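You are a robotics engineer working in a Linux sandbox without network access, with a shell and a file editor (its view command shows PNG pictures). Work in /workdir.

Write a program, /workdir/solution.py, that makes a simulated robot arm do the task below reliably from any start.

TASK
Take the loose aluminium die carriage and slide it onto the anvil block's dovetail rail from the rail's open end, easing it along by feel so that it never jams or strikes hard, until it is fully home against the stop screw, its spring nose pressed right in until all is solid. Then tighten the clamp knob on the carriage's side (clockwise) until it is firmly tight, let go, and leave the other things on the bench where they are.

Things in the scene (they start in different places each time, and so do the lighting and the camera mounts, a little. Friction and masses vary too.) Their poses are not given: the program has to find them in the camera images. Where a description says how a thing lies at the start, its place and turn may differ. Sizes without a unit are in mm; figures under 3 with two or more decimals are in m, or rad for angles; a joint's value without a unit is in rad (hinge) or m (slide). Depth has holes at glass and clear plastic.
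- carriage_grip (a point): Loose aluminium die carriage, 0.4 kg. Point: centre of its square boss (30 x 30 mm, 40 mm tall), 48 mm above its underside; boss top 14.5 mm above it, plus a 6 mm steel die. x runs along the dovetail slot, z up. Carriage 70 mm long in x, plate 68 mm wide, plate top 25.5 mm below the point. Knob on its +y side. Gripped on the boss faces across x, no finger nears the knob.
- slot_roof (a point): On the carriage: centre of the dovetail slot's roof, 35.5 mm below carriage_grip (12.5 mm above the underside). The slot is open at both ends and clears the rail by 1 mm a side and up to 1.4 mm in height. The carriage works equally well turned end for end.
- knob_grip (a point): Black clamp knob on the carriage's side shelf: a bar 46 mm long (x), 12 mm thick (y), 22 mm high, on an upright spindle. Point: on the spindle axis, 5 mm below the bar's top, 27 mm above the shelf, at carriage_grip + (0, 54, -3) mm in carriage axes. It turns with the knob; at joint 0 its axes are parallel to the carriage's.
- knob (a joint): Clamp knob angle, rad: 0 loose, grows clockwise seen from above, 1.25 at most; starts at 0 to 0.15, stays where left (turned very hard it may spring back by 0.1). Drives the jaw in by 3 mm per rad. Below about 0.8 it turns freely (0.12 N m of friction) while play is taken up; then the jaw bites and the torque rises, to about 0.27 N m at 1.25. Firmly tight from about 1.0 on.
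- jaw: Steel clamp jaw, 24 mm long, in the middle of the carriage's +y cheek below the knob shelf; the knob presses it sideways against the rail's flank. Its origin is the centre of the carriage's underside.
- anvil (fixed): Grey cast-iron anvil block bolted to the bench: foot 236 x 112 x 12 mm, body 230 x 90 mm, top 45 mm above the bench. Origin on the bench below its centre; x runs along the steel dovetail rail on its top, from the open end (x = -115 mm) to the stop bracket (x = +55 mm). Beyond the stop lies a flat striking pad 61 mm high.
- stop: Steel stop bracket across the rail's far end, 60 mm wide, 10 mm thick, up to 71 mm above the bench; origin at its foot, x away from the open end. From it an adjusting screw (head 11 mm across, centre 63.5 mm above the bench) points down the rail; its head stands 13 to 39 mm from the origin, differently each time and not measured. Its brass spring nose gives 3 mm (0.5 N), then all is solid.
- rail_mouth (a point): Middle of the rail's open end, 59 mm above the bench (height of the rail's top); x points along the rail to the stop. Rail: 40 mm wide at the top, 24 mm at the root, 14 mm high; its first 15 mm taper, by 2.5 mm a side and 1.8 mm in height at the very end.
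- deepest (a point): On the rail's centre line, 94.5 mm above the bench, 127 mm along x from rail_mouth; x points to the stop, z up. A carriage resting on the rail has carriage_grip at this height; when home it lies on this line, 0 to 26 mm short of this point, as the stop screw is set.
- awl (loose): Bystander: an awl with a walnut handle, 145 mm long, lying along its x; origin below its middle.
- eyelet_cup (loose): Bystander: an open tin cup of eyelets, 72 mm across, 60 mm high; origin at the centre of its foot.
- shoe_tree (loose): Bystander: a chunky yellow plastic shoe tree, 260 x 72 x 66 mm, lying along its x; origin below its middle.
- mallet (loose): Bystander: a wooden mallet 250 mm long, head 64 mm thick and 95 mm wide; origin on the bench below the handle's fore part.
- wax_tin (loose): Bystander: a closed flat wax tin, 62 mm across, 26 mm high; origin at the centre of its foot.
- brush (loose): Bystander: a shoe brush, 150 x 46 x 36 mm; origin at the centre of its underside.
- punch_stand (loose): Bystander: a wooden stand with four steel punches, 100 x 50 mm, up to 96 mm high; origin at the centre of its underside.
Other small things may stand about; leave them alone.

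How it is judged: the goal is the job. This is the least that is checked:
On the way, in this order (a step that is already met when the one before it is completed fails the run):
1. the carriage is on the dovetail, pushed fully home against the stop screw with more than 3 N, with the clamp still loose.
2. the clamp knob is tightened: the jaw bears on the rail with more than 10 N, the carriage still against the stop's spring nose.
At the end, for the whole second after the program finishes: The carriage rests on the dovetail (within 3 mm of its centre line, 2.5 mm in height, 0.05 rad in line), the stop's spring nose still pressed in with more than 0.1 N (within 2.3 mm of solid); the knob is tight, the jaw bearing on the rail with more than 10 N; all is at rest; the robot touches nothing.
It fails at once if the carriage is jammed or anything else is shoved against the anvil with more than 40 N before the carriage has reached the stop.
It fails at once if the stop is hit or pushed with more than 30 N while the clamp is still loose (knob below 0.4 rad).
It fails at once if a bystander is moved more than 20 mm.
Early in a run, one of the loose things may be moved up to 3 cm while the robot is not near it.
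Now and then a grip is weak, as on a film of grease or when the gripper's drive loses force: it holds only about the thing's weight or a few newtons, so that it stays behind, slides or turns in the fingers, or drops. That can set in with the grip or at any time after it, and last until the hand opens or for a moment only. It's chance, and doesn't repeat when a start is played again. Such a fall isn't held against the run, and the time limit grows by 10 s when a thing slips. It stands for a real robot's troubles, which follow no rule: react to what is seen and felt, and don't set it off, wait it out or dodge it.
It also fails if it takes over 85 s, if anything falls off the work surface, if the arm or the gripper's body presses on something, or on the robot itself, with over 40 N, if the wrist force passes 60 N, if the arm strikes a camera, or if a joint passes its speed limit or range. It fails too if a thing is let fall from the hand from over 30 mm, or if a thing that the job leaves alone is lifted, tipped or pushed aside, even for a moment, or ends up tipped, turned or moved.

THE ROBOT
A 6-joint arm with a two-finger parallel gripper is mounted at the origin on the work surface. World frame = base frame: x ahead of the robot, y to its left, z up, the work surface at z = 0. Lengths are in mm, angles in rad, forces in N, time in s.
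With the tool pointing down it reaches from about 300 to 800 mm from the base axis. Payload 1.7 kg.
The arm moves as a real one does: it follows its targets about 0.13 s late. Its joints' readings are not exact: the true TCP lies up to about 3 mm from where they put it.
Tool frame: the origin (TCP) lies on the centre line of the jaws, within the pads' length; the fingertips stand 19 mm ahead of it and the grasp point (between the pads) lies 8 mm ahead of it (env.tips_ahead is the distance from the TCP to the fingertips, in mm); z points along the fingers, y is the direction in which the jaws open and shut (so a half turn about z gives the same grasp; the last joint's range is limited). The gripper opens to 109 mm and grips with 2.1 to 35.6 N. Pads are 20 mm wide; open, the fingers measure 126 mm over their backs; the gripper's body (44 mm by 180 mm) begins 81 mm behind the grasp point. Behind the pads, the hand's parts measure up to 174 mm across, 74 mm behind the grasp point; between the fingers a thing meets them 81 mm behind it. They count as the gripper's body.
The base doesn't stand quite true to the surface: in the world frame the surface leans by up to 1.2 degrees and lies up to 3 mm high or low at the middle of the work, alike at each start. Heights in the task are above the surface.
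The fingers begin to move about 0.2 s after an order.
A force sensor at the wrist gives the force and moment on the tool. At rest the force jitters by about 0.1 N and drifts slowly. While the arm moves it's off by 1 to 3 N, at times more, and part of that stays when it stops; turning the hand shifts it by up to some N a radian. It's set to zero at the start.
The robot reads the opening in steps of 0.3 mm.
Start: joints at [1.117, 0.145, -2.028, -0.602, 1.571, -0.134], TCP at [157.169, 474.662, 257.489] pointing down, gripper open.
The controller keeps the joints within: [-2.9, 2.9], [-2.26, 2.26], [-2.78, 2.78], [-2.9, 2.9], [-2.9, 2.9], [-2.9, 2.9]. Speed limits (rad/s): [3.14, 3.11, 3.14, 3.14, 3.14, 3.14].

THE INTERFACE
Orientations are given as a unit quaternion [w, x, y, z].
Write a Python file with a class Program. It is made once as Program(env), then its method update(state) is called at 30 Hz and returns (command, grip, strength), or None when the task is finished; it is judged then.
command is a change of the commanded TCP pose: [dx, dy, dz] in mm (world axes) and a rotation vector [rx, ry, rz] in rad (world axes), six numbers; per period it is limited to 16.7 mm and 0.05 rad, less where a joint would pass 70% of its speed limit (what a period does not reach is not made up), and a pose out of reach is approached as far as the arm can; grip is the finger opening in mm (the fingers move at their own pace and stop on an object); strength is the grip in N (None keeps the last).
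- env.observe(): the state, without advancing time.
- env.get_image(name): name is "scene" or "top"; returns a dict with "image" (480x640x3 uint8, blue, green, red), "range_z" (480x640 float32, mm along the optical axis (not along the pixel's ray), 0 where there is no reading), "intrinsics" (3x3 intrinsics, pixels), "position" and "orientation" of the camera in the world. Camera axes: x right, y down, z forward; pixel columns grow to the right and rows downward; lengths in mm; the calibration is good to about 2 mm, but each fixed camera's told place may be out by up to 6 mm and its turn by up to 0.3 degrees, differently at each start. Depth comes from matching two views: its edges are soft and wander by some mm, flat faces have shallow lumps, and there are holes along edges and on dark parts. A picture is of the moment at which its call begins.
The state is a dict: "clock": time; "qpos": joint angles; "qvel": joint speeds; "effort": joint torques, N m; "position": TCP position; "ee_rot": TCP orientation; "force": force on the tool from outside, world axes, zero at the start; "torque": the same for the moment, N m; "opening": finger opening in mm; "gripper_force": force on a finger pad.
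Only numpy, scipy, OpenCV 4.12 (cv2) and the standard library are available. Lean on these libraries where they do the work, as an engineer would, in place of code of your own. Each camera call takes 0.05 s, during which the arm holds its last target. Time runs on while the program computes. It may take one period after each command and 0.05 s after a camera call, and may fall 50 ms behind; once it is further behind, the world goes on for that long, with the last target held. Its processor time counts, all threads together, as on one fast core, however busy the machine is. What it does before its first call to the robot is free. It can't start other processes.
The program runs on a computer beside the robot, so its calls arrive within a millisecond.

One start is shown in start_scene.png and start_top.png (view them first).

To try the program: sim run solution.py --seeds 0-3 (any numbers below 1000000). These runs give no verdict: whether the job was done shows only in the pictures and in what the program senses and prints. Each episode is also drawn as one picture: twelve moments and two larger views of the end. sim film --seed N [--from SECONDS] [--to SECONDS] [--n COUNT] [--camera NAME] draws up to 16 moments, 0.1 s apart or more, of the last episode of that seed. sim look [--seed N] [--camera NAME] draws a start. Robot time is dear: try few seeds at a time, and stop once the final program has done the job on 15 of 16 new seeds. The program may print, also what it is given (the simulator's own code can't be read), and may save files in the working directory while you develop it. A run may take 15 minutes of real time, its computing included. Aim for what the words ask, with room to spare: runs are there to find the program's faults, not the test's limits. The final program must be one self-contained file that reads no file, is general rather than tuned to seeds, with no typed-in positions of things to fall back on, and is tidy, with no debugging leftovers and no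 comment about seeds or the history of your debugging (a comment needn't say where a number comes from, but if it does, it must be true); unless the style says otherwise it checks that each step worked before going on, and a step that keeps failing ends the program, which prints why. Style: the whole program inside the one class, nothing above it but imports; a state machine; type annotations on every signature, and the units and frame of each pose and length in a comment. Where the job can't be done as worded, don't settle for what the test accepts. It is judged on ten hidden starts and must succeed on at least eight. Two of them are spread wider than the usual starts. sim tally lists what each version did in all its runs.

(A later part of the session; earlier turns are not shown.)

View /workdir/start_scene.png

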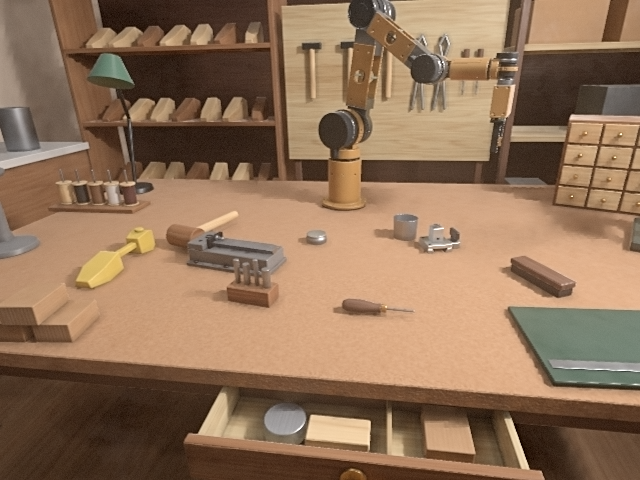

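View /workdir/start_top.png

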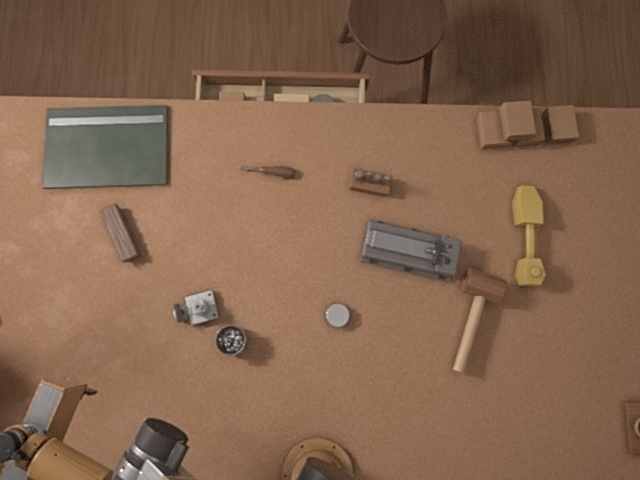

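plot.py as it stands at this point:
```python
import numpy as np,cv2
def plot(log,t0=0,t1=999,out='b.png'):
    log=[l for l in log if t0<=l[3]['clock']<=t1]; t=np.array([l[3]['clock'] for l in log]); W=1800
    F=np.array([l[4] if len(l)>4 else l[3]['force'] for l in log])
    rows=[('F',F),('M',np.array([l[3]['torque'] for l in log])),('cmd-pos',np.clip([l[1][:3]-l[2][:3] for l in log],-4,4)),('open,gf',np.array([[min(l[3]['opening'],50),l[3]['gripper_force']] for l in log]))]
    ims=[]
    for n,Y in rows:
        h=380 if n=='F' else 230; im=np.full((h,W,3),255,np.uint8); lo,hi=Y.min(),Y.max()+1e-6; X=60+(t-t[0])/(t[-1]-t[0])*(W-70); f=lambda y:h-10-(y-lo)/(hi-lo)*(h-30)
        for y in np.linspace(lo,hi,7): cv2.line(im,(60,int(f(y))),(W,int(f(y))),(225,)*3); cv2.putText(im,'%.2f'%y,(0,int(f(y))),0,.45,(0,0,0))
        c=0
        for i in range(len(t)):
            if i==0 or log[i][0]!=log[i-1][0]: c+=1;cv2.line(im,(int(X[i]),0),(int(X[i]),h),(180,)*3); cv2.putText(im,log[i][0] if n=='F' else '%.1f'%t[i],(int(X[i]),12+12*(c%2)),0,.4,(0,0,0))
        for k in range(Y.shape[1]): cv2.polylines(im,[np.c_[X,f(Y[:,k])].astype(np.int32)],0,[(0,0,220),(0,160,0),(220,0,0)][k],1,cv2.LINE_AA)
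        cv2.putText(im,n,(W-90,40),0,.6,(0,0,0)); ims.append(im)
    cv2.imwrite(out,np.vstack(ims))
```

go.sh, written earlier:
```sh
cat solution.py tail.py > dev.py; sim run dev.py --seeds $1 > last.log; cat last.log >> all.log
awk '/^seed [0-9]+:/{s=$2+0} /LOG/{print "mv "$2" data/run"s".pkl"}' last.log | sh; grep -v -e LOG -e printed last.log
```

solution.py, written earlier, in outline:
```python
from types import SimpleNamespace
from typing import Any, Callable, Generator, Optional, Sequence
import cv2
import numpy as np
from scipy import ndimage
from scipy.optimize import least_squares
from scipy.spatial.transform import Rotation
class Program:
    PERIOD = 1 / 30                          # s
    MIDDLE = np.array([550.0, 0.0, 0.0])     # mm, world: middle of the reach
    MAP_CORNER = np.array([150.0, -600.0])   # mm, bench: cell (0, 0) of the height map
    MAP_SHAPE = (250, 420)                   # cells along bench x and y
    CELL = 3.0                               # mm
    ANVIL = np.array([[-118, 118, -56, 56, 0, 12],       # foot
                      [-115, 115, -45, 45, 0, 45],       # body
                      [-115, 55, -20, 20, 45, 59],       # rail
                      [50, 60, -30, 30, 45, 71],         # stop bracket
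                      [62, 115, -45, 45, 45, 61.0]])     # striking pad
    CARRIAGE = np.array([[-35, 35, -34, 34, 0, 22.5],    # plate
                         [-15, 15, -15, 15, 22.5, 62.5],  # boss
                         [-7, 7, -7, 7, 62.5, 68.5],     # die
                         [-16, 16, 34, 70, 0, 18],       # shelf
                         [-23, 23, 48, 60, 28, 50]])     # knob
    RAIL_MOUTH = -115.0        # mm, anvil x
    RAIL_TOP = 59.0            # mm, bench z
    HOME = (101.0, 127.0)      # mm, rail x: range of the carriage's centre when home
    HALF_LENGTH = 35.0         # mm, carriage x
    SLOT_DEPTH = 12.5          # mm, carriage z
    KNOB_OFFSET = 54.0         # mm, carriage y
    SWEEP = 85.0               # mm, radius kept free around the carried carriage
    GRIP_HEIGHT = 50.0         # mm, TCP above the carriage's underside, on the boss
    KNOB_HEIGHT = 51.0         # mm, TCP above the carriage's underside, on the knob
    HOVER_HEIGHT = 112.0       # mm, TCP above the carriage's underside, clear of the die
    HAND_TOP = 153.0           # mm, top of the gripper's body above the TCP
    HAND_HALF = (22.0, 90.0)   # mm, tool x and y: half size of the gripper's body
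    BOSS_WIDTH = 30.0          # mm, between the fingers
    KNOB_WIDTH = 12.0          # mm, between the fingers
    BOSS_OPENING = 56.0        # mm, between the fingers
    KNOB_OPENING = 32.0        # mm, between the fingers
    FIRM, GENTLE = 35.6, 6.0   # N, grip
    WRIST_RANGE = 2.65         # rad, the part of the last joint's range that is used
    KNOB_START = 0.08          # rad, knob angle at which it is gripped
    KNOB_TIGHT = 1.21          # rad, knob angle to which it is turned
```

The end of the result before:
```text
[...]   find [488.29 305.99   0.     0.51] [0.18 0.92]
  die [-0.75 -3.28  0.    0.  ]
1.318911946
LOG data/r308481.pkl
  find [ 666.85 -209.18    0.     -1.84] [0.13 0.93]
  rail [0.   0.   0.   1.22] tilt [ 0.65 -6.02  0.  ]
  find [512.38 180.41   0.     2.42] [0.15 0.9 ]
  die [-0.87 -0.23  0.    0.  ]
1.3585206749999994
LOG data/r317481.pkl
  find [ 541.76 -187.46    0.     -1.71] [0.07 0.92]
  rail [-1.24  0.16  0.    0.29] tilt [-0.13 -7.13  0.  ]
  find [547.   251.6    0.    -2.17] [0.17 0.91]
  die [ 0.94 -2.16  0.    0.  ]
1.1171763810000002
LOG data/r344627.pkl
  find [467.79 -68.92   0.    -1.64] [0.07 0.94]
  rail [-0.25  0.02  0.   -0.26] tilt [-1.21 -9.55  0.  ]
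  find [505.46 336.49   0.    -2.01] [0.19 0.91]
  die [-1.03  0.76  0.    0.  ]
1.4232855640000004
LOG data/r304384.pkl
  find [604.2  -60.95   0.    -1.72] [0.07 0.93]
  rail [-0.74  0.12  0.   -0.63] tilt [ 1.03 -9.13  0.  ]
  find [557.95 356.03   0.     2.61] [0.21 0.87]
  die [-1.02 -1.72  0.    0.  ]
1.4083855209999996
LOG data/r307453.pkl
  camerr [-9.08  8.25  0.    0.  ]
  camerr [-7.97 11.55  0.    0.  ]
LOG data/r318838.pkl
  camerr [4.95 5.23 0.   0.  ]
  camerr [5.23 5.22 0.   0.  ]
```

```bash
cd /workdir; time sh go.sh 0-2
```

```text
seed 0: ran (44.95 s, 0.73 s of it while the program computed)
  peaks (forces smoothed over 0.04 s; joint_speed as a share of its limit): {'wrist_N': 16.65, 'joint_speed': 0.41}
    0.0 None > survey at [158.54 475.28 257.22   1.25] F [0. 0. 0.] max [0. 0. 0.] open 108.8
      find [ 630.25 -215.1     0.     -1.86] [0.1  0.93]
      rail [-0.96  0.28  0.    0.1 ] tilt [ 3.84 -6.02  0.  ]
      find [544.85 404.97   0.    -2.83] [0.23 0.91]
      die [ 2.6  -0.74  0.    0.  ]
    0.4 survey > approach at [-412.71 -647.79  257.62    1.25] F [ 0.16 -0.03  0.  ] max [0.16 0.03 0.  ] open 108.8
      camerr [9.12 7.56 0.   0.  ]
    7.3 approach > pick at [-445.14 -261.7    51.28   -1.26] F [ 0.02  0.16 -0.12] max [3.09 2.06 1.07] open 56.0
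    9.5 pick > carry at [-445.96 -261.06   71.24   -1.26] F [ 0.08 -0.14 -5.33] max [1.34 1.34 6.55] open 29.8
      weight [ 0.14 -0.02 -5.33] com [-1.15 13.09] side 1.0
      camerr [7.37 3.55 0.   0.  ]
    13.2 carry > touch_rail at [  3.98   6.08 126.19  -0.29] F [-0.21 -0.11  0.04] max [1.86 1.35 7.27] open 29.8
    15.5 touch_rail > enter at [  9.63  -0.49 111.75  -0.29] F [ 0.17 -0.58 -0.37] max [0.49 0.99 4.79] open 29.8
      ride 98.98
    23.9 enter > slide at [-14.36   4.57  98.98  -0.29] F [-0.4  -0.18  1.27] max [7.   3.81 2.76] open 29.8
    32.2 slide > take_knob at [112.55   4.58  99.38  -0.29] F [-9.68 -2.48  6.09] max [9.76 3.93 6.18] open 29.8
    37.4 take_knob > tighten at [111.64  58.68 100.91   1.2 ] F [ 0.02 -0.11 -0.03] max [9.7  2.64 6.44] open 31.9
    Knob tightened to 1.21 rad with 0.24 N m.
    42.1 tighten > let_go at [112.77  57.58 100.39   0.07] F [-10.22   1.82  -0.84] max [10.34 12.76 14.03] open 11.8
    43.6 let_go > done at [112.66  58.73 176.78   0.06] F [ 0.86  1.14 -0.07] max [10.5   2.5   1.27] open 31.9
seed 1: ran (42.34 s, 0.82 s of it while the program computed)
  peaks (forces smoothed over 0.04 s; joint_speed as a share of its limit): {'wrist_N': 11.6, 'joint_speed': 0.4}
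    0.0 None > survey at [159.23 475.67 257.54   1.25] F [0. 0. 0.] max [0. 0. 0.] open 108.8
      find [ 644.38 -131.37    0.     -1.29] [0.11 0.92]
      rail [-0.48 -0.13  0.   -0.77] tilt [ 5.36 -8.72  0.  ]
      find [579.34 265.5    0.    -1.58] [0.19 0.9 ]
      die [-0.78 -2.24  0.    0.  ]
    0.4 survey > approach at [-599.59 -305.18  257.95    1.25] F [-0.16  0.07 -0.11] max [0.16 0.07 0.11] open 108.8
      camerr [-2.36  9.65  0.    0.  ]
    6.5 approach > pick at [-272.76   41.45   51.19   -0.01] F [ 0.02 -0.   -0.18] max [1.43 1.83 1.92] open 56.0
    8.6 pick > carry at [-273.46   42.8    71.4    -0.01] F [ 0.15 -0.24 -4.61] max [3.61 1.5  5.26] open 30.7
      weight [ 0.14 -0.28 -4.65] com [ 1.41 18.6 ] side 1.0
      camerr [-2.86 10.34  0.    0.  ]
    11.3 carry > touch_rail at [ -1.36   0.12 126.08   0.27] F [ 0.03 -0.02 -0.07] max [1.34 1.53 7.28] open 30.7
    13.9 touch_rail > enter at [  9.62   0.14 111.44   0.27] F [-0.33 -0.33 -0.9 ] max [0.47 0.76 5.81] open 30.7
      ride 98.58
    19.1 enter > slide at [-14.26   0.21  99.33   0.27] F [ 0.03  0.68 -0.69] max [1.25 2.02 1.42] open 30.7
    29.4 slide > take_knob at [121.63  -2.63  99.31   0.31] F [-9.83 -3.2   7.8 ] max [9.86 7.54 7.9 ] open 30.4
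    34.5 take_knob > tighten at [120.83  51.69 100.52   1.76] F [-0.03  0.06 -0.03] max [9.83 3.22 7.9 ] open 31.9
    Knob tightened to 1.21 rad with 0.26 N m.
    39.5 tighten > let_go at [121.82  56.22 100.16   0.63] F [-7.24  2.57  0.72] max [10.01 13.64  5.31] open 11.8
    41.0 let_go > done at [121.41  56.69 180.83   0.62] F [ 0.28 -0.86  0.05] max [7.94 2.92 2.65] open 31.9
seed 2: ran (48.58 s, 1.07 s of it while the program computed)
  peaks (forces smoothed over 0.04 s; joint_speed as a share of its limit): {'wrist_N': 16.09, 'joint_speed': 0.4}
    0.0 None > survey at [159.59 475.22 258.91   1.25] F [0. 0. 0.] max [0. 0. 0.] open 108.8
      find [ 509.41 -207.79    0.     -1.82] [0.08 0.92]
      rail [-0.73  0.18  0.    0.38] tilt [  3.62 -10.09   0.  ]
      find [586.61 240.52   0.    -2.08] [0.2 0.9]
      die [-2.38 -0.67  0.    0.  ]
    0.4 survey > approach at [-464.38 -502.75  259.32    1.25] F [ 0.01 -0.01 -0.06] max [0.01 0.01 0.06] open 108.8
    Trying again at 4.2 s: the carriage has been moved.
    4.2 approach > withdraw at [-338.08  -33.85  112.85   -0.51] F [-0.11 -0.11  0.12] max [1.07 1.75 1.21] open 56.0
    7.0 withdraw > survey at [-463.45 -501.39  259.6     1.24] F [-0.53  0.11  0.03] max [1.59 1.28 1.16] open 56.0
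      find [600.95 249.97   0.    -2.09] [0.19 0.9 ]
      die [-1.89  0.22  0.    0.  ]
    7.5 survey > approach at [-464.35 -502.46  260.71    1.25] F [-0.34  0.29 -0.06] max [0.53 0.29 0.06] open 56.0
      camerr [10.15  7.18  0.    0.  ]
    13.1 approach > pick at [-341.62  -30.88   51.15   -0.52] F [-0.02  0.05 -0.03] max [0.87 1.64 1.81] open 56.0
    15.3 pick > carry at [-342.32  -29.6    71.37   -0.52] F [-0.22 -0.24 -5.46] max [1.36 1.05 6.6 ] open 30.4
      weight [-0.16 -0.17 -5.33] com [-0.66 14.98] side 1.0
      camerr [9.99 3.76 0.   0.  ]
    18.0 carry > touch_rail at [  3.55   8.73 126.05  -0.24] F [ 0.06 -0.01 -0.06] max [1.62 0.97 8.6 ] open 30.4
    20.5 touch_rail > enter at [  9.48  -1.01 111.37  -0.24] F [-0.05 -0.41 -1.35] max [0.48 1.19 6.58] open 30.4
      ride 98.17
    25.6 enter > slide at [-14.59  -0.12  99.04  -0.24] F [-0.27 -0.75 -0.29] max [1.2  1.03 1.35] open 30.4
    35.6 slide > take_knob at [112.05   0.85  98.64  -0.28] F [-9.88 -3.05  8.82] max [ 9.97  9.52 13.98] open 30.1
    40.7 take_knob > tighten at [111.16  54.99 100.12   1.25] F [ 0.01 -0.02 -0.  ] max [9.96 3.12 8.88] open 31.9
    Knob tightened to 1.21 rad with 0.25 N m.
    45.7 tighten > let_go at [112.54  57.12  99.77   0.12] F [-8.86  2.35 -0.56] max [10.37  7.84  7.67] open 11.8
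    47.3 let_go > done at [113.45  58.52 178.88   0.11] F [ 0.35 -0.42 -0.14] max [9.15 2.69 1.51] open 31.9
seed 0 drawn, picture: /workdir/pics/film_13_0.png
seed 1 drawn, picture: /workdir/pics/film_13_1.png
seed 2 drawn, picture: /workdir/pics/film_13_2.png
3 run

real	1m30.682s
user	0m0.063s
sys	0m0.020s
```

```bash
cd /workdir; cat > pl.py <<'E'
import sys,pickle,numpy as np; from plot import plot
np.set_printoptions(precision=2,suppress=True,linewidth=200)
log=pickle.load(open(f'data/run{sys.argv[1]}.pkl','rb'))[0]; a,b=map(float,sys.argv[2:4]); plot(log,a,b)
if len(sys.argv)>4:
  for l in log[::int(sys.argv[4])]:
    if a<=l[3]['clock']<=b: print(l[0][:5],'%.1f'%l[3]['clock'],l[1][:3],l[2][:3],'%.3f %.3f'%(l[1][3],l[2][3]),l[4].round(1),l[3]['torque'],'%.1f %.0f'%(l[3]['opening'],l[3]['gripper_force']))
E
python3 pl.py 2 24 46 9; echo; python3 pl.py 0 18 32 9
cat > v3.py <<'E'
import sys,pickle,numpy as np,cv2; from solution import Program; from types import SimpleNamespace as N
rows=[]
for n in sys.argv[1:]:
    log,shots,I=pickle.load(open(f'data/run{n}.pkl','rb')); p=Program(None); p.tilt=I['tilt']; r={}
    for st,c,pose,im,h,eye,pr in shots:
        s=N(image=im.astype(np.float32),height=h.astype(np.float32),eye=eye,projection=pr)
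        def show(ps,half,rects):
            g=np.linspace(-half,half,380); v=np.clip(p.patch(s,s.image,ps,g,g),0,255).astype(np.uint8); f=lambda a:int(round((a+half)/2/half*379))
            for x0,x1,y0,y1 in rects: cv2.rectangle(v,(f(y0),f(x0)),(f(y1),f(x1)),(0,255,0))
            return v
        if c=='top' and st in('approach','carry'):
            p.pose=pose; p.shoot=lambda *a:s; e=p.camera_error(); e=0 if e is None else e/1.1; r[st]=show(pose+[0,0,153,np.pi/2]+e,110,[(-90,90,-22,22)])
        elif c=='top' and st=='survey':
            r['a']=show(p.at_height(I['anvil'],59),130,[(-115,50,-20,20)]); r['c']=show(p.at_height(I['carriage'],22.5),75,[(-35,35,-34,34)]); r['d']=show(p.at_height(I['carriage'],68.5),40,[(-3,3,-3,3)])
    rows.append(np.hstack([r.get(k,r['a']*0) for k in('a','c','d','approach','carry')]))
cv2.imwrite('a.png',np.vstack(rows))
E
python3 v3.py 0 1 2
```

View /workdir/a.png

View /workdir/pics/film_13_2.png

```text
enter 24.1 [-29.73  -0.15  98.28] [-31.74  -0.45  97.95] -0.242 -0.242 [-0.1 -0.1 -0.2] [-0.    0.   -0.01] 30.4 35
enter 24.4 [-26.43  -0.15  98.28] [-28.47  -0.08  98.99] -0.242 -0.242 [-0.  -0.1 -0.1] [0.01 0.01 0.  ] 30.4 35
enter 24.7 [-23.13  -0.15  98.28] [-25.19  -0.07  99.07] -0.242 -0.242 [ 0.1 -0.1 -0.1] [-0.    0.01 -0.  ] 30.4 35
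enter 25.0 [-19.83  -0.15  98.28] [-21.95  -0.14  99.01] -0.242 -0.242 [-0.2 -0.4 -0.2] [-0.04  0.01 -0.01] 30.4 35
enter 25.3 [-16.53  -0.15  98.28] [-18.65  -0.12  99.03] -0.242 -0.242 [-0.1 -0.5 -0.6] [-0.07  0.03 -0.02] 30.4 35
enter 25.6 [-13.23  -0.16  98.28] [-15.33  -0.12  99.04] -0.242 -0.242 [-0.1 -0.7 -0.3] [-0.1   0.05 -0.03] 30.4 35
slide 25.9 [-9.67 -0.16 98.28] [-12.51  -0.11  99.05] -0.242 -0.242 [-0.3 -0.7 -0.5] [-0.12  0.05 -0.02] 30.4 35
slide 26.2 [-1.45 -0.17 98.28] [-6.12 -0.11 99.05] -0.242 -0.242 [-0.  -1.  -0.7] [-0.13  0.06 -0.03] 30.4 35
slide 26.5 [ 6.7  -0.16 98.05] [ 2.08 -0.06 98.95] -0.242 -0.242 [-1.   1.1 -2.9] [ 0.25  0.27 -0.01] 30.4 35
slide 26.8 [12.54  0.07 97.38] [ 9.31  0.01 98.88] -0.242 -0.242 [-2.3  3.1 -6.5] [ 0.7   0.61 -0.07] 30.4 35
slide 27.1 [15.63  0.4  96.21] [13.34  0.24 98.88] -0.242 -0.242 [-3.2  1.5 -9. ] [ 0.4   0.84 -0.19] 30.1 34
slide 27.4 [19.65 -0.36 96.24] [17.12  0.66 98.41] -0.245 -0.243 [-2.7 -6.   2. ] [-1.02  0.51 -0.19] 30.1 35
slide 27.7 [27.27 -0.57 96.2 ] [22.83  0.48 98.36] -0.246 -0.245 [-1.1  1.3 -2.1] [ 0.3   0.22 -0.06] 30.1 35
slide 28.0 [34.25 -0.5  96.37] [30.42  0.57 98.23] -0.248 -0.246 [-5.3  2.9  2.4] [ 0.63  0.89 -0.28] 30.1 34
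slide 28.3 [37.75  0.44 96.46] [35.43  0.63 98.25] -0.255 -0.252 [-4.4  7.9  2.6] [ 1.6   0.79 -0.23] 30.1 34
slide 28.6 [41.73  1.22 96.97] [38.73  0.76 98.25] -0.258 -0.256 [-2.6  1.1  4.8] [ 0.3   0.45 -0.11] 30.1 35
slide 28.9 [45.16  0.54 98.08] [43.    0.97 98.23] -0.261 -0.259 [-4.8 -5.8 13.4] [-0.99  0.82 -0.18] 30.1 35
slide 29.2 [48.1   0.24 99.28] [46.3   0.86 98.25] -0.262 -0.262 [-2.4  1.2 10. ] [ 0.37  0.47 -0.05] 30.1 35
slide 29.5 [51.5   1.23 99.52] [49.3  0.7 98.3] -0.267 -0.265 [-2.5  6.3  1.1] [ 1.37  0.48 -0.19] 30.1 35
slide 29.8 [57.23  1.72 99.74] [53.97  0.56 98.41] -0.269 -0.268 [-1.7  6.4 -4.2] [ 1.49  0.24 -0.21] 30.1 35
slide 30.1 [62.24  2.41 99.2 ] [58.98  0.95 98.79] -0.272 -0.271 [-0.7  3.3 -3.1] [ 0.75  0.09 -0.11] 30.1 35
slide 30.4 [68.67  2.47 98.6 ] [65.13  1.28 99.15] -0.276 -0.274 [-1.8 -0.3 -6.3] [ 0.02  0.42 -0.29] 30.1 34
slide 30.7 [73.7   2.18 97.88] [70.45  1.69 98.95] -0.282 -0.280 [-1.  -4.2 -1.7] [-0.76  0.25 -0.12] 30.1 35
slide 31.0 [79.92  1.54 97.92] [76.39  1.74 98.73] -0.284 -0.283 [-1.6 -4.6  0.4] [-0.8   0.34 -0.13] 30.1 35
slide 31.3 [87.75  1.25 97.9 ] [83.38  1.52 98.86] -0.285 -0.285 [-0.4 -0.9 -0.9] [-0.15  0.06 -0.03] 30.1 35
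slide 31.6 [92.43  1.11 97.83] [91.    1.52 98.94] -0.285 -0.286 [-0.1 -1.9 -1.6] [-0.33  0.09 -0.05] 30.1 35
slide 31.9 [94.52  0.94 97.76] [93.04  1.46 98.96] -0.285 -0.285 [-0.6 -1.9 -1.4] [-0.3   0.1  -0.05] 30.1 35
slide 32.2 [96.62  0.81 97.71] [95.24  1.4  98.99] -0.285 -0.285 [-0.5 -1.4 -1. ] [-0.21  0.08 -0.04] 30.1 35
slide 32.5 [98.72  0.75 97.7 ] [97.38  1.35 99.01] -0.285 -0.285 [-0.3 -1.2 -0.7] [-0.17  0.06 -0.03] 30.1 35
slide 32.8 [100.82   0.71  97.7 ] [99.48  1.25 98.96] -0.285 -0.285 [-0.1 -0.4 -0.1] [-0.01  0.01 -0.01] 30.1 35
slide 33.1 [102.92   0.71  97.7 ] [101.45   1.    98.72] -0.285 -0.285 [-0.2 -0.3  0.3] [ 0.02  0.02 -0.01] 30.1 35
slide 33.4 [105.02   0.71  97.7 ] [103.54   0.95  98.68] -0.285 -0.285 [-0.2 -0.4  0.7] [ 0.03  0.02 -0.01] 30.1 35
slide 33.7 [107.12   0.71  97.74] [105.63   0.91  98.65] -0.285 -0.285 [-0.3 -0.3  1.2] [ 0.03  0.02 -0.  ] 30.1 35
slide 34.0 [109.22   0.71  97.82] [107.73   0.85  98.66] -0.285 -0.285 [-0.1  0.   1.2] [ 0.04  0.03 -0.  ] 30.1 35
slide 34.3 [111.32   0.71  97.9 ] [109.81   0.8   98.68] -0.285 -0.285 [-0.6 -0.   1.1] [ 0.04  0.06 -0.  ] 30.1 35
slide 34.6 [113.42   0.71  97.95] [111.87   0.77  98.71] -0.285 -0.285 [-1.  -0.3  1. ] [0.05 0.12 0.  ] 30.1 35
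slide 34.9 [114.38   0.5   98.57] [112.04   0.86  98.7 ] -0.285 -0.284 [-8.1 -2.6  6.3] [-0.39  1.51 -0.09] 30.1 35
slide 35.2 [114.55   0.43  98.78] [112.06   0.85  98.65] -0.286 -0.284 [-10.   -3.    8.6] [-0.46  1.8  -0.09] 30.1 35
slide 35.5 [114.55   0.43  98.78] [112.06   0.85  98.65] -0.286 -0.284 [-9.9 -3.1  8.8] [-0.46  1.81 -0.09] 30.1 35
take_ 35.8 [114.55   0.43  98.78] [112.05   0.84  98.64] -0.286 -0.284 [-9.9 -3.   8.9] [-0.46  1.81 -0.09] 30.1 35
take_ 36.1 [114.55   0.43 102.59] [114.57   0.86  98.99] -0.286 -0.286 [-0.2 -0.1  5.2] [0.1 0.  0. ] 55.7 0
take_ 36.4 [114.55   0.43 136.85] [114.19  -0.09 117.31] -0.286 -0.286 [-0.5 -0.6  5.1] [ 0.09  0.01 -0.01] 56.0 0
take_ 36.7 [114.52   0.95 150.17] [114.31   1.27 150.23] -0.271 -0.285 [-0.1 -0.4  6. ] [ 0.09  0.01 -0.  ] 56.0 0
take_ 37.0 [114.14   7.78 150.17] [115.03   3.82 153.35] -0.078 -0.197 [-0.5 -0.5  5. ] [ 0.08  0.01 -0.01] 37.0 0
take_ 37.3 [113.48  19.89 150.17] [116.44  13.2  153.52] 0.263 0.073 [-0.1  0.2  5.1] [ 0.09  0.   -0.  ] 32.1 0
take_ 37.6 [112.71  33.87 150.17] [115.87  26.52 153.53] 0.657 0.448 [0.3 0.6 5.4] [0.09 0.01 0.  ] 31.9 0
take_ 37.9 [112.02  46.34 150.17] [115.24  40.1  153.53] 1.009 0.830 [ 0.2 -0.3  5.7] [ 0.08  0.01 -0.  ] 31.9 0
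take_ 38.2 [111.6   53.93 150.17] [114.71  50.59 153.51] 1.222 1.124 [-0.7  0.3  4.7] [0.08 0.   0.  ] 31.9 0
take_ 38.5 [111.55  54.85 150.17] [113.93  54.71 153.07] 1.248 1.239 [-0.4  0.2  4.9] [0.09 0.01 0.  ] 31.9 0
take_ 38.8 [111.55  54.85 150.1 ] [111.62  54.84 151.31] 1.248 1.248 [-0.1  0.   0. ] [ 0.   -0.01 -0.  ] 31.9 0
take_ 39.1 [111.55  54.85 143.99] [111.06  54.34 148.42] 1.248 1.248 [ 0.1 -0.   0. ] [0. 0. 0.] 31.9 0
take_ 39.4 [111.55  54.85 131.26] [111.38  55.79 139.71] 1.248 1.249 [0.2 0.2 0.4] [-0.01 -0.01 -0.  ] 31.9 0
take_ 39.7 [111.55  54.85 116.49] [111.18  55.03 124.75] 1.248 1.249 [ 0.3  0.3 -0.3] [-0.01  0.   -0.  ] 31.9 0
take_ 40.0 [111.55  54.85 104.27] [111.14  54.9  110.65] 1.248 1.249 [ 0.1  0.1 -0. ] [-0.   -0.01 -0.  ] 31.9 0
take_ 40.3 [111.55  54.85  99.17] [111.13  54.86 101.43] 1.248 1.249 [ 0.1  0.  -0.1] [ 0.   -0.01 -0.01] 31.9 0
take_ 40.6 [111.55  54.85  99.17] [111.16  54.99 100.12] 1.248 1.249 [ 0.1  0.1 -0. ] [-0.01 -0.01 -0.  ] 31.9 0
tight 40.9 [111.94  54.7   98.22] [111.22  55.2   99.99] 1.248 1.249 [0.  0.1 0.1] [-0. -0.  0.] 31.9 0
tight 41.2 [111.94  54.83  98.29] [111.04  55.24  99.39] 1.248 1.249 [-1.2  0.4  4. ] [-0.04  0.24 -0.07] 12.1 20
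tight 41.5 [111.86  54.83  98.8 ] [111.04  55.23  99.41] 1.248 1.249 [-1.4  0.2  3.8] [-0.06  0.23 -0.06] 12.1 20
tight 41.8 [111.77  54.83  99.3 ] [111.04  55.23  99.4 ] 1.248 1.249 [-1.3  0.2  3.8] [-0.06  0.23 -0.06] 12.1 20
tight 42.1 [111.73  55.01 100.25] [111.02  55.17  99.37] 1.248 1.249 [-0.9  2.9  7.2] [ 0.41  0.17 -0.06] 11.8 52
tight 42.4 [112.26  55.3  100.68] [110.99  54.89  99.7 ] 1.248 1.249 [1.1 5.6 1.8] [ 1.21 -0.23 -0.09] 11.8 50
tight 42.7 [113.46  55.3  100.68] [110.99  54.92  99.69] 1.248 1.249 [1. 5. 2.] [ 1.09 -0.19 -0.09] 11.8 50
tight 43.0 [114.66  55.3  100.68] [111.53  54.81  99.76] 1.248 1.249 [-3.4  6.2  0. ] [ 1.42  0.66 -0.12] 11.8 50
tight 43.3 [114.83  56.21 100.48] [112.08  55.02  99.88] 1.128 1.201 [-2.6  7.3 -3.8] [1.67 0.52 0.13] 11.8 49
tight 43.6 [115.11  57.13  99.69] [112.58  55.45 100.17] 0.993 1.068 [-0.1  5.5 -6.9] [1.41 0.09 0.14] 11.8 49
tight 43.9 [115.56  57.71  98.73] [113.07  55.95  99.85] 0.858 0.933 [-0.8  3.4 -4.8] [0.85 0.13 0.14] 11.8 49
tight 44.2 [115.75  57.7   98.71] [113.09  56.18  99.75] 0.723 0.798 [-2.7 -0.1 -0.6] [0.14 0.5  0.16] 11.8 50
tight 44.5 [115.76  57.77  98.68] [113.04  56.35  99.78] 0.588 0.664 [-4.3  2.  -1.4] [0.65 0.78 0.17] 11.8 50
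tight 44.8 [115.62  58.    98.63] [112.98  56.55  99.77] 0.453 0.529 [-6.7  2.3 -0.2] [0.62 1.26 0.19] 11.8 50
tight 45.1 [115.19  58.22  98.63] [112.87  56.75  99.78] 0.318 0.393 [-8.5  2.3 -0.5] [0.69 1.57 0.21] 11.8 50
tight 45.4 [114.5   58.45  98.63] [112.75  56.93  99.78] 0.183 0.257 [-9.6  2.5 -0.7] [0.71 1.78 0.23] 11.8 50
tight 45.7 [114.03  58.6   98.63] [112.57  57.1   99.78] 0.108 0.129 [-9.1  2.6 -0.7] [0.73 1.74 0.25] 11.8 50
let_g 46.0 [114.03  58.6   98.63] [112.85  57.17  99.92] 0.108 0.110 [-3.   2.7  1.5] [ 0.54  0.62 -0.  ] 13.5 3

enter 18.1 [-39.91  -0.1   99.1 ] [-41.97  -0.28  98.99] -0.289 -0.289 [-0.4  0.1 -0.1] [0.   0.01 0.  ] 29.8 35
enter 18.4 [-36.61  -0.1   99.1 ] [-38.6   -0.47  98.24] -0.289 -0.289 [-0.2  0.2  0.1] [0. 0. 0.] 29.8 35
enter 18.7 [-34.01  -0.1   99.09] [-36.56  -0.6   98.67] -0.289 -0.288 [-5.5 -0.3 -1. ] [-0.04  1.22  0.08] 29.8 35
enter 19.0 [-42.1   -0.1   99.09] [-36.51  -0.58  99.21] -0.289 -0.287 [-5.5 -0.  -1.4] [-0.01  1.28  0.1 ] 29.8 35
enter 19.3 [-48.12   1.2   99.93] [-44.6    0.59 101.79] -0.289 -0.290 [-0.3 -0.4 -0.3] [-0.02  0.04 -0.  ] 29.8 35
enter 19.6 [-49.     1.91 100.38] [-49.15   2.48 102.62] -0.289 -0.289 [-0.4  0.2 -0.1] [0.   0.02 0.01] 29.8 35
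enter 19.9 [-48.27   1.76  99.35] [-49.21   2.06 101.34] -0.289 -0.289 [0.1 0.  0.3] [ 0.02  0.   -0.  ] 29.8 35
enter 20.2 [-44.98   1.76  99.35] [-49.19   1.78 100.26] -0.289 -0.288 [-0.2  0.1  0.1] [0.01 0.03 0.  ] 29.8 35
enter 20.5 [-41.68   1.76  99.35] [-44.4    1.71  99.34] -0.289 -0.289 [ 0.2  0.1 -0.1] [ 0.02 -0.02 -0.01] 29.8 35
enter 20.8 [-38.38   1.76  99.35] [-40.46   1.37  98.35] -0.289 -0.289 [ 0.2 -0.1 -0. ] [ 0.02  0.01 -0.  ] 29.8 35
enter 21.1 [-35.08   1.76  99.35] [-37.18   1.68  99.51] -0.289 -0.289 [ 0.2  0.2 -0. ] [ 0.02  0.01 -0.  ] 29.8 35
enter 21.4 [-31.78   1.76  99.35] [-33.9    1.79 100.07] -0.289 -0.289 [-0.2  0.3 -0.3] [0.09 0.04 0.02] 29.8 35
enter 21.7 [-29.28   1.97  99.19] [-31.01   2.02 100.19] -0.289 -0.289 [-1.5  3.4 -2.7] [0.73 0.37 0.14] 29.8 35
enter 22.0 [-27.73   2.44  98.9 ] [-29.16   2.29 100.16] -0.289 -0.289 [-1.4  3.5 -2.5] [0.76 0.39 0.14] 29.8 35
enter 22.3 [-26.14   2.89  98.6 ] [-27.5    2.57 100.17] -0.289 -0.289 [-1.4  3.5 -2.7] [0.77 0.39 0.15] 29.8 35
enter 22.6 [-24.57   3.34  98.3 ] [-25.91   2.84 100.18] -0.289 -0.289 [-1.4  3.5 -2.6] [0.77 0.4  0.15] 29.8 35
enter 22.9 [-22.23   3.62  98.14] [-23.8    2.95  99.15] -0.289 -0.289 [-0.3  0.1 -0.2] [0.02 0.01 0.01] 29.8 35
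enter 23.2 [-19.57   3.61  98.14] [-21.93   3.18  98.65] -0.289 -0.288 [-5.  -1.1 -0.4] [-0.2   1.12 -0.08] 29.8 35
enter 23.5 [-16.45   3.61  98.15] [-18.08   4.09  99.03] -0.289 -0.289 [-0.2  0.   0.6] [ 0.02  0.01 -0.  ] 29.8 35
enter 23.8 [-13.15   3.61  98.15] [-15.08   4.77  99.25] -0.289 -0.289 [-0.1 -0.1 -0.2] [-0.07  0.02 -0.02] 29.8 35
slide 24.1 [-9.69  3.61 98.53] [-12.46   4.62  98.89] -0.289 -0.289 [-1.   0.1  6. ] [0.09 0.02 0.01] 29.8 35
slide 24.4 [-2.33  3.61 98.99] [-6.71  3.61 99.03] -0.289 -0.289 [-0.2  0.   2. ] [0.05 0.02 0.  ] 29.8 35
slide 24.7 [ 6.03  3.7  99.02] [ 1.38  3.31 99.1 ] -0.289 -0.289 [-1.1  2.4 -1.4] [0.63 0.2  0.06] 29.8 35
slide 25.0 [13.24  4.09 98.79] [ 9.01  3.58 99.2 ] -0.289 -0.289 [-0.2  2.  -1.4] [0.44 0.09 0.01] 29.8 35
slide 25.3 [21.64  4.12 98.77] [16.96  3.95 99.43] -0.289 -0.289 [ 0.2  0.3 -0.1] [ 0.05 -0.   -0.  ] 29.8 35
slide 25.6 [30.04  4.12 98.77] [25.35  4.12 99.55] -0.289 -0.289 [ 0.1  0.6 -0.4] [ 0.03  0.01 -0.  ] 29.8 35
slide 25.9 [38.44  4.12 98.77] [33.75  4.16 99.58] -0.289 -0.289 [ 0.  -0.  -0.1] [ 0.01 -0.01  0.  ] 29.8 35
slide 26.2 [46.84  4.12 98.77] [42.16  4.19 99.59] -0.289 -0.289 [ 0.1  0.3 -0.5] [ 0.1   0.01 -0.01] 29.8 35
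slide 26.5 [55.24  4.13 98.77] [50.58  4.2  99.59] -0.289 -0.289 [-0.1  0.9 -0.5] [ 0.19  0.01 -0.02] 29.8 35
slide 26.8 [63.64  4.13 98.77] [59.    4.18 99.58] -0.289 -0.289 [ 0.3  0.7 -0.6] [ 0.16  0.01 -0.02] 29.8 35
slide 27.1 [72.04  4.13 98.77] [67.42  4.16 99.58] -0.289 -0.289 [ 0.   0.7 -0.4] [ 0.09  0.01 -0.01] 29.8 35
slide 27.4 [80.44  4.13 98.77] [75.84  4.16 99.58] -0.289 -0.289 [ 0.1  0.2 -0.4] [ 0.03 -0.   -0.01] 29.8 35
slide 27.7 [88.84  4.13 98.77] [84.19  4.17 99.6 ] -0.289 -0.289 [ 0.2 -0.1 -0.5] [ 0.01 -0.01 -0.  ] 29.8 35
slide 28.0 [92.84  4.13 98.77] [91.44  4.11 99.64] -0.289 -0.289 [ 0.3 -0.  -0.2] [ 0.03 -0.02 -0.01] 29.8 35
slide 28.3 [94.94  4.13 98.77] [93.29  4.09 99.65] -0.289 -0.289 [-0.   0.3 -0.4] [ 0.12  0.   -0.02] 29.8 35
slide 28.6 [97.04  4.14 98.77] [95.48  4.06 99.67] -0.289 -0.289 [-0.1  1.1 -0.9] [ 0.2   0.02 -0.03] 29.8 35
slide 28.9 [99.14  4.22 98.75] [97.57  4.02 99.69] -0.289 -0.289 [-0.2  1.3 -1.1] [ 0.32  0.03 -0.03] 29.8 35
slide 29.2 [101.21   4.39  98.67] [99.65  3.97 99.69] -0.289 -0.289 [-0.2  2.1 -1.6] [ 0.46  0.04 -0.07] 29.8 35
slide 29.5 [103.21   4.52  98.48] [101.64   4.19  99.93] -0.290 -0.289 [-0.8 -0.6 -2.7] [-0.13  0.17 -0.13] 29.8 35
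slide 29.8 [105.01   4.28  98.2 ] [103.66   4.47  99.64] -0.291 -0.291 [-0.6 -2.3 -1.5] [-0.44  0.14 -0.08] 29.8 35
slide 30.1 [107.1    4.2   98.15] [105.67   4.54  99.45] -0.292 -0.291 [-0.1 -0.5 -0.6] [-0.13  0.04 -0.02] 29.8 35
slide 30.4 [109.2    4.2   98.15] [107.76   4.49  99.31] -0.292 -0.291 [-0.2  0.2 -0. ] [ 0.02 -0.    0.  ] 29.8 35
slide 30.7 [111.3    4.2   98.16] [109.82   4.48  99.29] -0.292 -0.291 [-0.2  0.   1.2] [0.03 0.03 0.  ] 29.8 35
slide 31.0 [113.4    4.2   98.27] [111.86   4.47  99.29] -0.292 -0.291 [-0.5  0.1  1.5] [0.03 0.09 0.  ] 29.8 35
slide 31.3 [114.79   4.13  98.61] [112.47   4.52  99.35] -0.292 -0.290 [-6.7 -2.   4.3] [-0.38  1.29 -0.09] 29.8 35
slide 31.6 [115.52   3.91  99.3 ] [112.52   4.56  99.37] -0.294 -0.291 [-8.7 -2.3  5.4] [-0.44  1.68 -0.12] 29.8 35
slide 31.9 [115.61   3.88  99.39] [112.55   4.58  99.38] -0.294 -0.291 [-9.7 -2.5  6.1] [-0.49  1.87 -0.12] 29.8 35
```

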